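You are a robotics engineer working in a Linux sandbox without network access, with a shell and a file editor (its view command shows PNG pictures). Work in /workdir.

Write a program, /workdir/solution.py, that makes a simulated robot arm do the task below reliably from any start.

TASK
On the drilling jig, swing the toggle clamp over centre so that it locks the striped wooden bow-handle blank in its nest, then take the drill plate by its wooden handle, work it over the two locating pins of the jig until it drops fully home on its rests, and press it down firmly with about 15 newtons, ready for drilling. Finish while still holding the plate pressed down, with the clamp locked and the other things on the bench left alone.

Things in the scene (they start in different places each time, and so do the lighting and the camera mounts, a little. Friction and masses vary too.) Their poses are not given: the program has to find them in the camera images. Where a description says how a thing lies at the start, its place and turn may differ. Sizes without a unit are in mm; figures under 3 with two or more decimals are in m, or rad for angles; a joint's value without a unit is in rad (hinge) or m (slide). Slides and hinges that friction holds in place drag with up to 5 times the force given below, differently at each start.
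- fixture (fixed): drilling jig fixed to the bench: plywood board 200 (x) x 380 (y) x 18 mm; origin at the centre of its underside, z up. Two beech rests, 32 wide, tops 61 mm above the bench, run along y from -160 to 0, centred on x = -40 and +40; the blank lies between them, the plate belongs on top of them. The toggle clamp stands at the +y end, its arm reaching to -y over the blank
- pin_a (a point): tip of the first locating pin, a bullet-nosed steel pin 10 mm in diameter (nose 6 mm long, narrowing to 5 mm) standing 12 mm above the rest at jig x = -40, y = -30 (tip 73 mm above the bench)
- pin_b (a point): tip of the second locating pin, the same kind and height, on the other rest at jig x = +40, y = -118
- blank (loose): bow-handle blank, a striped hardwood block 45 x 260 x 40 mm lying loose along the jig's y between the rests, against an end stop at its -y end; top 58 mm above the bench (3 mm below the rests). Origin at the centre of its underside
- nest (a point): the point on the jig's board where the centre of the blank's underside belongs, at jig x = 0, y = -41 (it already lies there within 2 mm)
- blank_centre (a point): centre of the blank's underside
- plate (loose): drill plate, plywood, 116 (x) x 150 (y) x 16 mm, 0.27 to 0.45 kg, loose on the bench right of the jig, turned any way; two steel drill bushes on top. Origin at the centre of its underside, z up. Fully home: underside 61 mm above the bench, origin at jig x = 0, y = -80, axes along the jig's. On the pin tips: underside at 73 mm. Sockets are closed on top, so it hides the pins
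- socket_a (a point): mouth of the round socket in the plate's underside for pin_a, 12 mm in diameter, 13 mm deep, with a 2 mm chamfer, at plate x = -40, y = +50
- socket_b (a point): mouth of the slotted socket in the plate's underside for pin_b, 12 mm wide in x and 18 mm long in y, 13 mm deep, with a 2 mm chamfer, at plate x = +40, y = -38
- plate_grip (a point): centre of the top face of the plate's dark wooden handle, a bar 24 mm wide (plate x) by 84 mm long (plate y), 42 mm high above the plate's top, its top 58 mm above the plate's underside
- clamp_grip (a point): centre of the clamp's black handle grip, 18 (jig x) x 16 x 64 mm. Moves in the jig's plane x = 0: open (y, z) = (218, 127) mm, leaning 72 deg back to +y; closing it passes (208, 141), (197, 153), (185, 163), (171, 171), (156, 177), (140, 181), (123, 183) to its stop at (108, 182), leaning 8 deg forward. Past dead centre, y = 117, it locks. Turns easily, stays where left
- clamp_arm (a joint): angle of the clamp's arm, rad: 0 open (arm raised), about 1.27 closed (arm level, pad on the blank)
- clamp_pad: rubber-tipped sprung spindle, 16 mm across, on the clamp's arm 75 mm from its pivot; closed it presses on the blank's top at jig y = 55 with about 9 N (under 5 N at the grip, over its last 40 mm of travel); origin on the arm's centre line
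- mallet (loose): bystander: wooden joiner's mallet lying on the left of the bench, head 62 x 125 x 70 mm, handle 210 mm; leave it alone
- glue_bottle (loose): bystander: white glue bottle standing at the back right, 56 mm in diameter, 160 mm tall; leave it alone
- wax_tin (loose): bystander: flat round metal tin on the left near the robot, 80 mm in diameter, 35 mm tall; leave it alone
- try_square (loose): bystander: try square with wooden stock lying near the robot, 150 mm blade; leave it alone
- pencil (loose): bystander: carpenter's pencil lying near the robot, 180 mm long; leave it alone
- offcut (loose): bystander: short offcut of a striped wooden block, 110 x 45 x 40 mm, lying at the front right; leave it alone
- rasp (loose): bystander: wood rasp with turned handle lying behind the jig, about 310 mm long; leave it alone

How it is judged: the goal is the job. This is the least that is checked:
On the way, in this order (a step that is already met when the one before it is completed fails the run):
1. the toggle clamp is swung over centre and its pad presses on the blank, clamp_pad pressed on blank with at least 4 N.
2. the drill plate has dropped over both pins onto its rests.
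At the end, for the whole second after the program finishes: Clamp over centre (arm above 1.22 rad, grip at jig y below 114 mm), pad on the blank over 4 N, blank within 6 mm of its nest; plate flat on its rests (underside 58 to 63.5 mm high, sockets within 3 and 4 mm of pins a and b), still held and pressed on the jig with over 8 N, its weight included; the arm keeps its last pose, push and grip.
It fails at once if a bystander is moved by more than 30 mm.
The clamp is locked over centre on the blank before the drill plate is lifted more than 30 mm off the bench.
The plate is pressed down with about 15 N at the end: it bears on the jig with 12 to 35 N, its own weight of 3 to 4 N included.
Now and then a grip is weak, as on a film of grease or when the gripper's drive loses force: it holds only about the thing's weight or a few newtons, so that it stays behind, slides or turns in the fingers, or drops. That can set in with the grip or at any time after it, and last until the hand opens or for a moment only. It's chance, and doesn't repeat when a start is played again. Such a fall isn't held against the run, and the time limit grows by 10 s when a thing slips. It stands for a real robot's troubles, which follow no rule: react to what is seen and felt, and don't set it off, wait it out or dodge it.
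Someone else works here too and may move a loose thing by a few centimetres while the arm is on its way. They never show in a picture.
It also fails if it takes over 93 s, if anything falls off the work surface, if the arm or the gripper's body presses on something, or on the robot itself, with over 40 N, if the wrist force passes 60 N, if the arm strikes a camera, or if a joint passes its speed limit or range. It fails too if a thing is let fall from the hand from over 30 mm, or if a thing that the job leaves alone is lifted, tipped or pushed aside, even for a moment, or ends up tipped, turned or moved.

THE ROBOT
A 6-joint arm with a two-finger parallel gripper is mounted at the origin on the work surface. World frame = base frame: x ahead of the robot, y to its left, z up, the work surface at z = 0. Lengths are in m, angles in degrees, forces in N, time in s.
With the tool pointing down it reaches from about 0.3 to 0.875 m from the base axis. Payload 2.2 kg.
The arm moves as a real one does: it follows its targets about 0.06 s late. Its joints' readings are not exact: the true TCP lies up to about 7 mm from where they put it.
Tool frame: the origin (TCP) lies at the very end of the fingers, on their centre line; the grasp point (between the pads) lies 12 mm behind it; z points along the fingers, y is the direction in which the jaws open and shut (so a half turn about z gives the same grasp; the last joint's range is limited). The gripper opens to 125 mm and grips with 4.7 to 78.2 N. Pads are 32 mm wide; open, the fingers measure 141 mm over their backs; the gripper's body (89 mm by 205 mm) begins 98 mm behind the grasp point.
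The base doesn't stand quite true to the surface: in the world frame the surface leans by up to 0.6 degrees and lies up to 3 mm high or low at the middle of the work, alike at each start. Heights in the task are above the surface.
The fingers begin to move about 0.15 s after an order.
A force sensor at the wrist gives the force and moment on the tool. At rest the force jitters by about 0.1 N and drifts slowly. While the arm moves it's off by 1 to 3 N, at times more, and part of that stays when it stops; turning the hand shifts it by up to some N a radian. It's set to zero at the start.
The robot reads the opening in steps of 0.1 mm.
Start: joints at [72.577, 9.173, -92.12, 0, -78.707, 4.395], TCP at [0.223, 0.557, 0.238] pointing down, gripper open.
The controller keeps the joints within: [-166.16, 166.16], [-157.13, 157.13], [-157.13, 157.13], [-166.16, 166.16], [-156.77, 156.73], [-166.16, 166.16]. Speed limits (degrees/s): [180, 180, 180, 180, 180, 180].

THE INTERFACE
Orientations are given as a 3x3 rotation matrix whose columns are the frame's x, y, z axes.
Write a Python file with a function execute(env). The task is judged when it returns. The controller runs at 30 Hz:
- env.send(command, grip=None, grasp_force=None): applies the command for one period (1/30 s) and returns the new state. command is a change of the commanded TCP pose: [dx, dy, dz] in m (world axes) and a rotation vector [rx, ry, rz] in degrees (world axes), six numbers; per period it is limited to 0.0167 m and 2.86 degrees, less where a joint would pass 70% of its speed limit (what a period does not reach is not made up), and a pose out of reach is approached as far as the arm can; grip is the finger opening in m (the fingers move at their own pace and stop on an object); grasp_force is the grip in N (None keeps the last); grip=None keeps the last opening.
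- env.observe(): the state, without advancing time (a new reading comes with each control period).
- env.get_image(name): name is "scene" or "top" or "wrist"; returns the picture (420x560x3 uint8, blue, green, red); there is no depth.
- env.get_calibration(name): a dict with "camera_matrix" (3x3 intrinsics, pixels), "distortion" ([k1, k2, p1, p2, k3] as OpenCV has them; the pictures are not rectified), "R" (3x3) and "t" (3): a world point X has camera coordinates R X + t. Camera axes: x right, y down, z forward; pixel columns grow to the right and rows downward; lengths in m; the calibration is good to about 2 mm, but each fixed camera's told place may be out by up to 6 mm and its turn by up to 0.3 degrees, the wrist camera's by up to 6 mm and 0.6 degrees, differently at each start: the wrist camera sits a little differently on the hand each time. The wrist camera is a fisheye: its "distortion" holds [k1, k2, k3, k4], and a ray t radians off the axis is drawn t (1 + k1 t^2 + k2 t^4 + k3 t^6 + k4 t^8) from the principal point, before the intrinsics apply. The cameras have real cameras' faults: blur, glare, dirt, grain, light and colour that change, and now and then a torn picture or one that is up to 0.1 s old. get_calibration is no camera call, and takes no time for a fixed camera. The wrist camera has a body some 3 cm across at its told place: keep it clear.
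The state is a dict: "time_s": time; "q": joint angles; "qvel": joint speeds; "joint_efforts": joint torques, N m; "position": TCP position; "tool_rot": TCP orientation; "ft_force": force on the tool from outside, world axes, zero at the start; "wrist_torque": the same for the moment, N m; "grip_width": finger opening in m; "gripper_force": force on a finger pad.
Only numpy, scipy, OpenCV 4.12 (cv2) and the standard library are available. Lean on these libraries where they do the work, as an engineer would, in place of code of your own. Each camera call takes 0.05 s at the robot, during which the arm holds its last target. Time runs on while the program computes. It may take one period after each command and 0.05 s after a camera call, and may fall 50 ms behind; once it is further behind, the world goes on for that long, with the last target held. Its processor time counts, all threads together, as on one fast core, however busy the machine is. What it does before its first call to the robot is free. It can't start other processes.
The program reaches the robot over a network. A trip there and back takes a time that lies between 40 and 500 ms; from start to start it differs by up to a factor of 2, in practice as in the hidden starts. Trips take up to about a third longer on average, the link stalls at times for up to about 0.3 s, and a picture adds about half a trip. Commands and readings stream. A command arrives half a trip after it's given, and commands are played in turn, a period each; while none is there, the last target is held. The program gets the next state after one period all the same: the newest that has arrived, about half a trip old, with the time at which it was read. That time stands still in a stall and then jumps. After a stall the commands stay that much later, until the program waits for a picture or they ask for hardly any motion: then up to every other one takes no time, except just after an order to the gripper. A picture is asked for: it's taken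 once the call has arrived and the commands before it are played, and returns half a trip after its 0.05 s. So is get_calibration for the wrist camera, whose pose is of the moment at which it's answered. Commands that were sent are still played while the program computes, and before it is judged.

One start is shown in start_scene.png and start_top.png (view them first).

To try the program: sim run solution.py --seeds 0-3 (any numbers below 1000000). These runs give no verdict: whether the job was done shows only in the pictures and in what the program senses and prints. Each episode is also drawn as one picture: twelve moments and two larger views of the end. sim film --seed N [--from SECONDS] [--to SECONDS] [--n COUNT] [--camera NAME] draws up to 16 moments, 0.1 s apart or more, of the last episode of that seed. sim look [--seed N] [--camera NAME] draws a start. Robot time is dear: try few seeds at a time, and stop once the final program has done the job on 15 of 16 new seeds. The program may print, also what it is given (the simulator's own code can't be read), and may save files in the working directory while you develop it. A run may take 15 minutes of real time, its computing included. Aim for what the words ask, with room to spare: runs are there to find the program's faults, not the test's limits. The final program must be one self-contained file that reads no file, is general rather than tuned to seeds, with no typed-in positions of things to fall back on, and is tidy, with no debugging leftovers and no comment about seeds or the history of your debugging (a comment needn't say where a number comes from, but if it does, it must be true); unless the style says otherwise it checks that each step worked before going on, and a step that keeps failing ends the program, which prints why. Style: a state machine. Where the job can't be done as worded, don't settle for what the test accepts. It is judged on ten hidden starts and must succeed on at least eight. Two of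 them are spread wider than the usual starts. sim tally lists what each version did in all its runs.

View /workdir/start_scene.png

View /workdir/start_top.png

```bash
cd /workdir; ls -la; sim --help; sim run --help; sim look --help; sim film --help; nproc; python3 -c "import cv2,scipy,numpy;print(cv2.__version__,scipy.__version__,numpy.__version__)"
```

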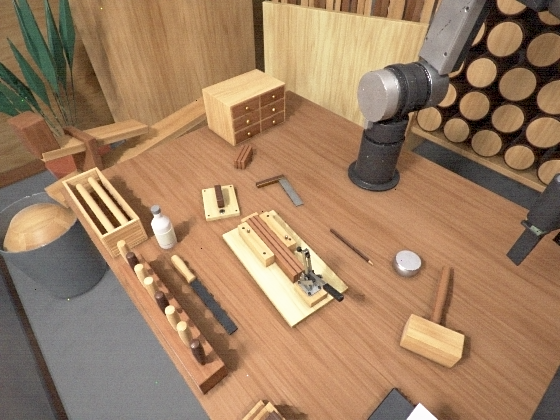

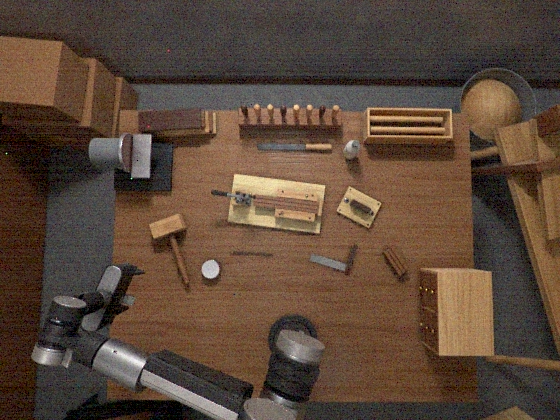

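```text
total 924
drwxr-xr-x  3 agent agent   4096 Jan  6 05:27 .
drwxr-xr-x 23 root  root    4096 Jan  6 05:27 ..
drwxr-xr-x  2 agent agent   4096 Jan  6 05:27 pics
-rw-r--r--  1 agent agent 431171 Jan  1  1970 start_scene.png
-rw-r--r--  1 agent agent 498996 Jan  1  1970 start_top.png
usage: sim [-h] {run,look,film,tally} ...

positional arguments:
  {run,look,film,tally}

options:
  -h, --help            show this help message and exit
usage: sim run [-h] [--seeds SEEDS] [--film] program

positional arguments:
  program

options:
  -h, --help     show this help message and exit
  --seeds SEEDS
  --film
usage: sim look [-h] [--seed SEED] [--camera CAMERA]

options:
  -h, --help       show this help message and exit
  --seed SEED
  --camera CAMERA
usage: sim film [-h] [--seed SEED] [--from START] [--to STOP] [--n N]
                [--camera CAMERA]

options:
  -h, --help       show this help message and exit
  --seed SEED
  --from START
  --to STOP
  --n N
  --camera CAMERA
4
4.12.0 1.16.1 2.3.5
```

```bash
cd /workdir; for s in 1 2 3; do sim look --seed $s; done; sim look --seed 1 --camera wrist; ls pics; sim tally
```

```text
picture: /workdir/pics/look_1.png
picture: /workdir/pics/look_2.png
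picture: /workdir/pics/look_3.png
picture: /workdir/pics/look_4.png
look_1.png
look_2.png
look_3.png
look_4.png
no runs yet
```

View /workdir/pics/look_1.png

View /workdir/pics/look_2.png

View /workdir/pics/look_4.png

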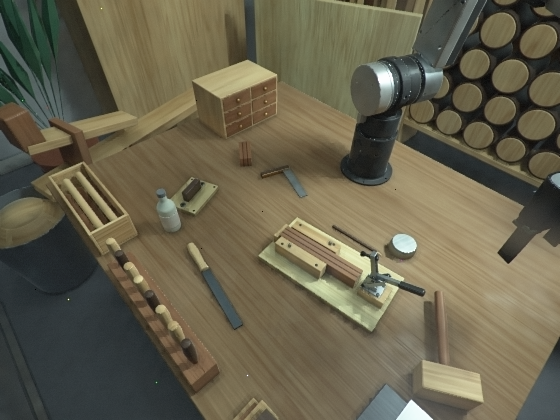

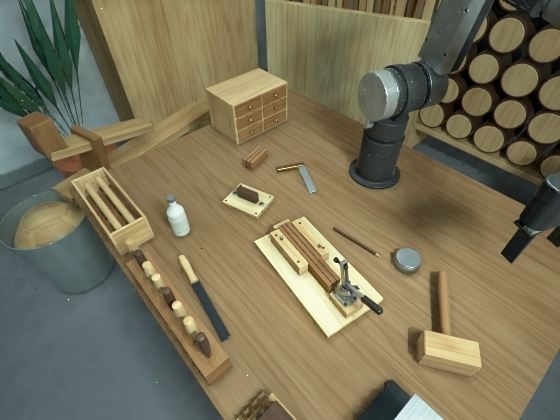

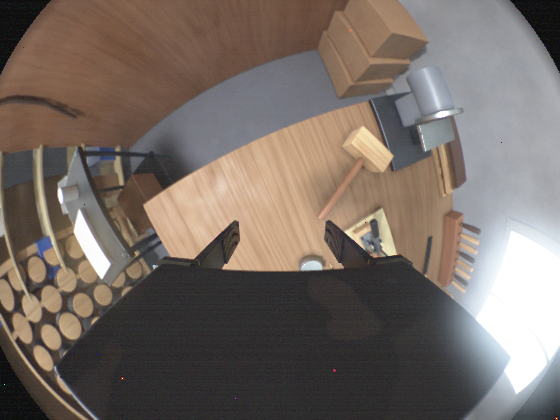

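```bash
cd /workdir; mkdir -p data; cat > probe0.py <<'E'
import numpy as np, cv2, pickle,time
def execute(env):
    np.set_printoptions(precision=4,suppress=True)
    s=env.observe(); print(s)
    out={}
    for n in ['scene','top','wrist']:
        c=env.get_calibration(n); print(n,c, env.observe()['time_s'])
        R=np.array(c['R']);t=np.array(c['t']); print('pos',-R.T@t)
        out[n]=(c,env.get_image(n)); print(env.observe()['time_s'])
    Rt=np.array(s['tool_rot']);p=np.array(s['position'])
    print('cam in tool',Rt.T@(-R.T@t-p), Rt.T@R.T)
    print([a for a in dir(env) if not a.startswith('_')])
    pickle.dump(out,open('data/p0.pkl','wb'))
E
sim run probe0.py --seeds 1
```

```text
seed 1: ran (2.9 s)
  peaks (forces smoothed over 0.04 s; joint_speed as a share of its limit): {'wrist_N': 0.16, 'joint_speed': 0.0}
  printed:
    {'time_s': 0.0, 'q': array([ 72.5804,   9.1742, -92.1253,   0.145 , -78.7087,   4.3946]), 'qvel': array([-0.0105, -0.0006, -0.0237, -0.0034,  0.0373,  0.0752]), 'joint_efforts': array([ -0.0461, -44.1544,  33.9867,  -1.886 ,   0.0169,   0.0056]), 'position': array([0.222 , 0.5573, 0.2383]), 'tool_rot': array([[ 0.3721,  0.9282, -0.0024],
           [ 0.9282, -0.3721,  0.0006],
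           [-0.0003, -0.0025, -1.    ]]), 'ft_force': array([0., 0., 0.]), 'wrist_torque': array([0.013 , 0.0086, 0.0049]), 'gripper_force': 0.0, 'grip_width': 0.12500799999999998}
    scene {'camera_matrix': array([[335.4225,   0.    , 276.0263],
           [  0.    , 335.1425, 216.99  ],
           [  0.    ,   0.    ,   1.    ]]), 'distortion': array([0., 0., 0., 0., 0.]), 'R': array([[-0.7366,  0.6763,  0.0112],
           [ 0.5023,  0.558 , -0.6605],
           [-0.4529, -0.4809, -0.7507]]), 't': array([ 0.3487, -0.1953,  1.3031])} 0.0
    pos [0.9452 0.4999 0.8453]
    0.3
    top {'camera_matrix': array([[377.475 ,   0.    , 287.9408],
           [  0.    , 377.0667, 210.025 ],
           [  0.    ,   0.    ,   1.    ]]), 'distortion': array([-0.0546,  0.0641,  0.0003, -0.    , -0.0207]), 'R': array([[-0.0201, -0.9997, -0.011 ],
           [-0.9952,  0.0211, -0.0955],
           [ 0.0957,  0.009 , -0.9954]]), 't': array([0.0251, 0.5118, 1.522 ])} 0.3
    pos [0.3642 0.0006 1.5641]
    0.75
    wrist {'camera_matrix': array([[151.3458,   0.    , 279.5   ],
           [  0.    , 151.3458, 209.5   ],
           [  0.    ,   0.    ,   1.    ]]), 'distortion': array([ 0.1158, -0.0274,  0.    ,  0.    ]), 'R': array([[ 0.928 , -0.3725, -0.0023],
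           [-0.3604, -0.8995,  0.247 ],
           [-0.0941, -0.2284, -0.969 ]]), 't': array([0.0097, 0.5503, 0.5982])} 0.9917
    pos [0.2455 0.6352 0.4437]
    1.4667
    cam in tool [ 0.081  -0.0077 -0.2055] [[-0.0004 -0.9691 -0.2467]
     [ 1.     -0.0005  0.0001]
     [-0.0002 -0.2467  0.9691]]
    ['MotionError', 'get_calibration', 'get_image', 'observe', 'send']
1 run
```

```bash
cd /workdir; cat > t0.py <<'E'
import pickle,cv2,numpy as np
d=pickle.load(open('data/p0.pkl','rb'))
def ortho(c,im,z,x0=0.2,x1=0.9,y0=-0.55,y1=0.5,res=0.001):
    xs=np.arange(x1,x0,-res);ys=np.arange(y1,y0,-res)
    X,Y=np.meshgrid(xs,ys,indexing='ij')
    P=np.stack([X,Y,np.full_like(X,z)],-1).reshape(-1,3)
    uv,_=cv2.projectPoints(P,cv2.Rodrigues(c['R'])[0],c['t'],c['camera_matrix'],c['distortion'])
    uv=uv.reshape(X.shape+(2,)).astype(np.float32)
    return cv2.remap(im,uv[...,0],uv[...,1],cv2.INTER_CUBIC)
cv2.imwrite('pics/o.png',np.vstack([ortho(*d['top'],0.017),ortho(*d['scene'],0.017)]))
E
python3 t0.py
```

View /workdir/pics/o.png

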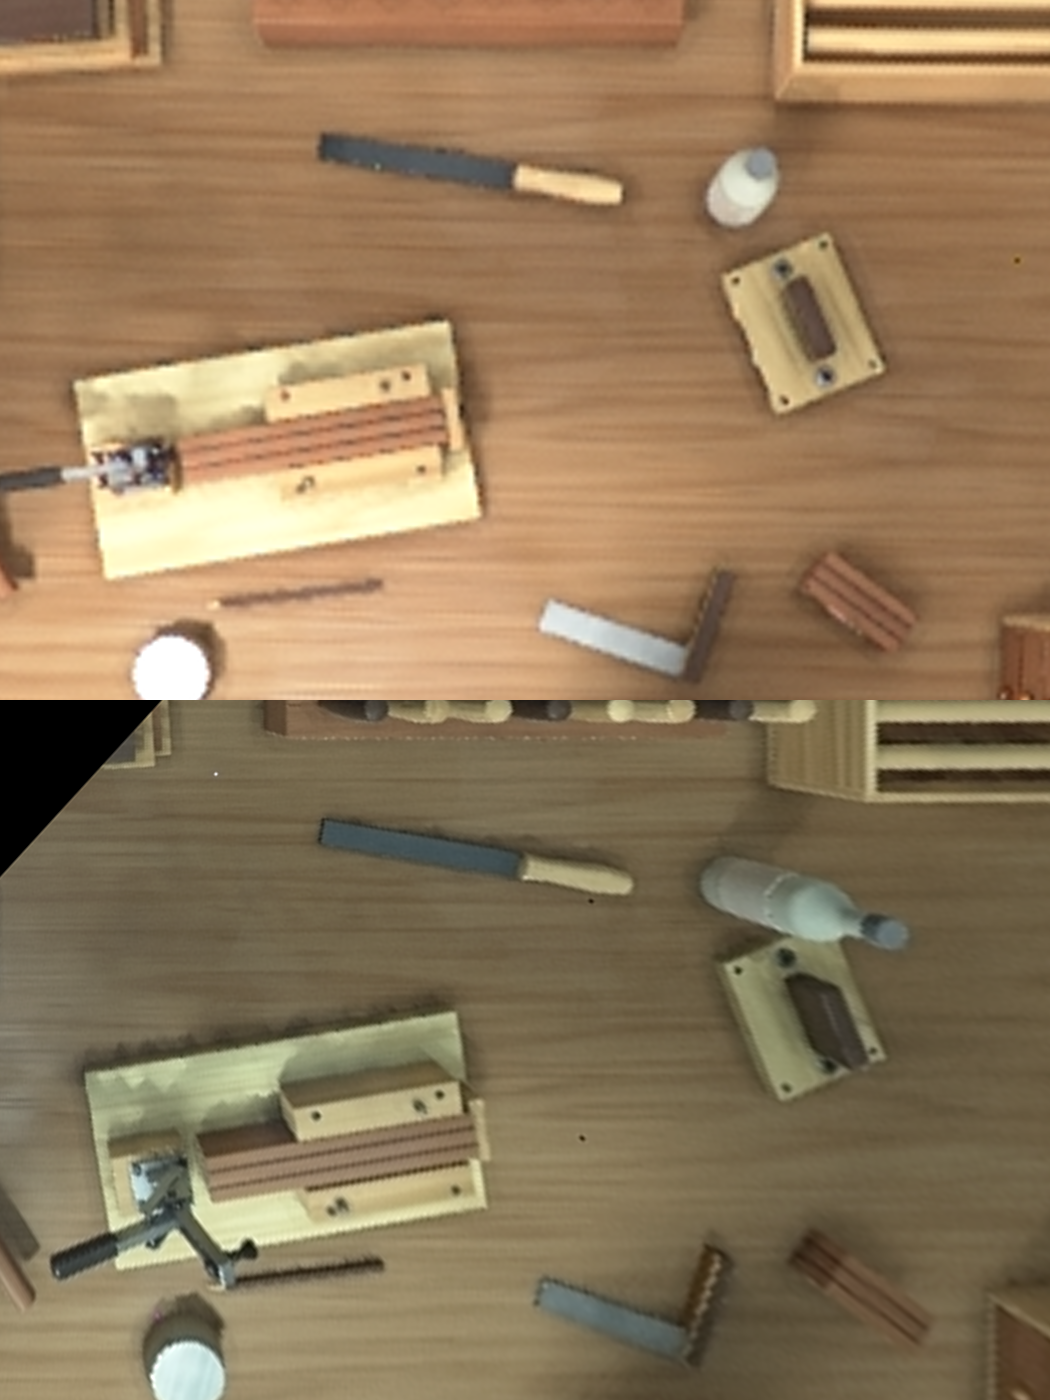

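```bash
cd /workdir; cat > probe1.py <<'E'
import numpy as np, cv2, pickle
from scipy.spatial.transform import Rotation as Rot
def down(az,tilt=0):
    a=np.radians(az)
    R=np.array([[np.cos(a),np.sin(a),0],[np.sin(a),-np.cos(a),0],[0,0,-1]])
    return R@Rot.from_euler('y',tilt,degrees=True).as_matrix()
class A:
    def __init__(s,env):
        s.env=env;s.s=env.observe();s.p=s.s['position'].copy();s.R=s.s['tool_rot'].copy();s.log=[];s.shots=[]
    def step(s,p,R,**k):
        s.s=s.env.send(np.r_[p-s.p,Rot.from_matrix(R@s.R.T).as_rotvec(degrees=True)],**k);s.p=p.copy();s.R=R.copy();s.log.append((s.s,s.p,s.R))
    def move(s,p,R,v=0.3,w=55):
        p=np.array(p,float);p0=s.p.copy();R0=s.R.copy();rv=Rot.from_matrix(R@R0.T).as_rotvec()
        n=int(30*1.5*max(np.linalg.norm(p-p0)/v,np.degrees(np.linalg.norm(rv))/w,0.2))
        for i in range(1,n+1):
            u=i/n;u=u*u*(3-2*u);s.step(p0+u*(p-p0),Rot.from_rotvec(u*rv).as_matrix()@R0)
    def wait(s,t,**k):
        for i in range(int(t*30)):s.step(s.p,s.R,**k)
    def shot(s,name,cams=('wrist',)):
        s.wait(.3)
        for c in cams:
            im=s.env.get_image(c);cal=s.env.get_calibration(c);st=s.env.observe()
            s.shots.append((name,c,im,cal,st));cv2.imwrite(f'data/{name}_{c}.png',im)
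        print(name,round(st['time_s'],2),st['position']-s.p,st['q'],st['ft_force'])
def execute(env):
    np.set_printoptions(precision=4,suppress=True)
    a=A(env)
    J=np.array([.45,.223,0]);y=np.radians(9);ex=np.array([np.cos(y),np.sin(y),0]);ey=np.array([-np.sin(y),np.cos(y),0]);ez=np.array([0,0,1.])
    a.move(J+.15*ey+.27*ez,down(99));a.shot('j1')
    a.move(J+.2*ey+.17*ez,down(99));a.shot('j2')
    a.move(J+.15*ey+.27*ez,down(99))
    a.move(J-.08*ey+.22*ez,down(99));a.shot('j3')
    a.move(J-.08*ey+.11*ez,down(99));a.shot('j4')
    a.move(J-.13*ey+.08*ez,down(99));a.shot('j5')
    a.move(J-.08*ey+.22*ez,down(99))
    P=np.array([.578,-.303,0]);d=np.array([np.cos(.373),np.sin(.373),0])
    a.move(P+.2*ez,down(21.4));a.shot('p1')
    a.move(P+.1*ez,down(21.4));a.shot('p2')
    a.move(P+.07*ez-.05*d,down(21.4));a.shot('p3')
    a.move(P+.04*ez,down(21.4));a.shot('p4')
    a.wait(.3,grip=.0,grasp_force=40);a.wait(1.5);a.shot('p5');print(a.s)
    a.move(P+.25*ez,down(21.4));a.shot('p6',('wrist','scene','top'))
    a.move(J-.08*ey+.25*ez,down(99));a.shot('p7',('wrist','scene','top'))
    a.move(J-.08*ey+.13*ez,down(99));a.shot('p8',('wrist','scene','top'))
    a.move(J-.08*ey+.3*ez,down(99))
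    a.move(J-.08*ey+.35*ez,down(60,75));a.shot('p9',('wrist','scene','top'))
    pickle.dump((a.shots,a.log),open('data/p1.pkl','wb'))
E
sim run probe1.py --seeds 1
```

```text
seed 1: ran (36.46 s, 0.06 s of it while the program computed)
  peaks (forces smoothed over 0.04 s; joint_speed as a share of its limit): {'wrist_N': 7.56, 'joint_speed': 0.35}
  printed:
    j1 2.23 [ 0.001  -0.0001  0.0003] [ 45.6512   3.4989 -94.8798  -0.0613 -81.4856 -53.3651] [0.4223 0.3302 0.0366]
    j2 3.77 [0.0013 0.0001 0.0009] [ 49.5349  10.6822 -97.7839  -0.0912 -71.3461 -49.4699] [ 0.4278  0.5056 -0.0675]
    j3 6.47 [ 0.0007 -0.0003 -0.0001] [  22.6853   -6.7061 -110.2612   -0.0146  -76.3321  -76.3503] [0.3299 0.311  0.0643]
    j4 8.09 [0.0017 0.0002 0.0007] [  22.6933   -0.9401 -117.0414   -0.0102  -63.6563  -76.3433] [ 0.2589  0.1786 -0.0503]
    j5 9.43 [ 0.0007 -0.0001  0.0001] [  16.8391    0.673  -119.073    -0.0077  -60.1321  -82.2119] [0.311  0.2845 0.0004]
    p1 13.43 [ 0.0007 -0.0002  0.    ] [-23.567   17.6864 -86.2645  -0.0862 -75.9762 -44.9556] [-0.184  -0.0104 -0.0847]
    p2 15.0 [ 0.0017 -0.0008  0.0013] [-23.5688  22.2212 -91.5029  -0.1059 -66.0433 -44.9417] [-0.1011 -0.2349  0.2058]
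    p3 16.29 [ 0.0016 -0.0004  0.0003] [-26.8253  20.0888 -97.9     -0.0774 -61.8282 -48.2106] [-0.4003 -0.0283 -0.0746]
    p4 17.55 [ 0.0012 -0.0005  0.0011] [-23.56    26.0348 -93.4867  -0.1308 -60.3172 -44.9346] [-0.186  -0.0859 -0.0986]
    p5 20.39 [ 0.0013 -0.0004  0.0005] [-23.5704  26.0883 -93.4918  -0.0918 -60.2614 -44.9205] [-1.013   0.2543  2.5481]
    {'time_s': 19.6667, 'q': array([-23.5704,  26.0883, -93.4918,  -0.0917, -60.2615, -44.9206]), 'qvel': array([ 0.0483, -0.0197,  0.0434, -0.0468, -0.1264, -0.0259]), 'joint_efforts': array([ -3.9836, -46.8137,  23.5607,  -0.9001,   0.3763,   0.1184]), 'position': array([ 0.5793, -0.3034,  0.0405]), 'tool_rot': array([[ 0.9311,  0.3648,  0.002 ],
           [ 0.3648, -0.9311, -0.0024],
           [ 0.001 ,  0.0029, -1.    ]]), 'ft_force': array([-1.0863,  0.2531,  2.4136]), 'wrist_torque': array([0.0814, 0.144 , 0.019 ]), 'gripper_force': 39.970698952674866, 'grip_width': 0.023711999999999997}
    p6 23.32 [ 0.0008 -0.0003  0.0001] [-23.5695  16.288  -82.598   -0.0968 -81.0255 -44.9684] [-0.3748  0.0338 -3.7137]
    p7 27.44 [ 0.0009 -0.0003  0.0002] [  22.676    -7.6251 -107.8346   -0.0125  -79.6626  -76.349 ] [ 0.4159  0.2758 -3.7513]
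    p8 29.98 [ 0.0014 -0.0001  0.0006] [  22.6753   -2.2748 -116.0431   -0.0185  -66.0287  -76.3417] [ 0.3666  0.2826 -3.7034]
    p9 34.95 [ 0.0009 -0.0001  0.0002] [ -34.0583  -21.977  -134.3652   74.6739  -87.8683 -112.6707] [-0.0877 -0.4868 -4.2373]
seed 1 drawn, picture: /workdir/pics/film_2_1.png
1 run
```

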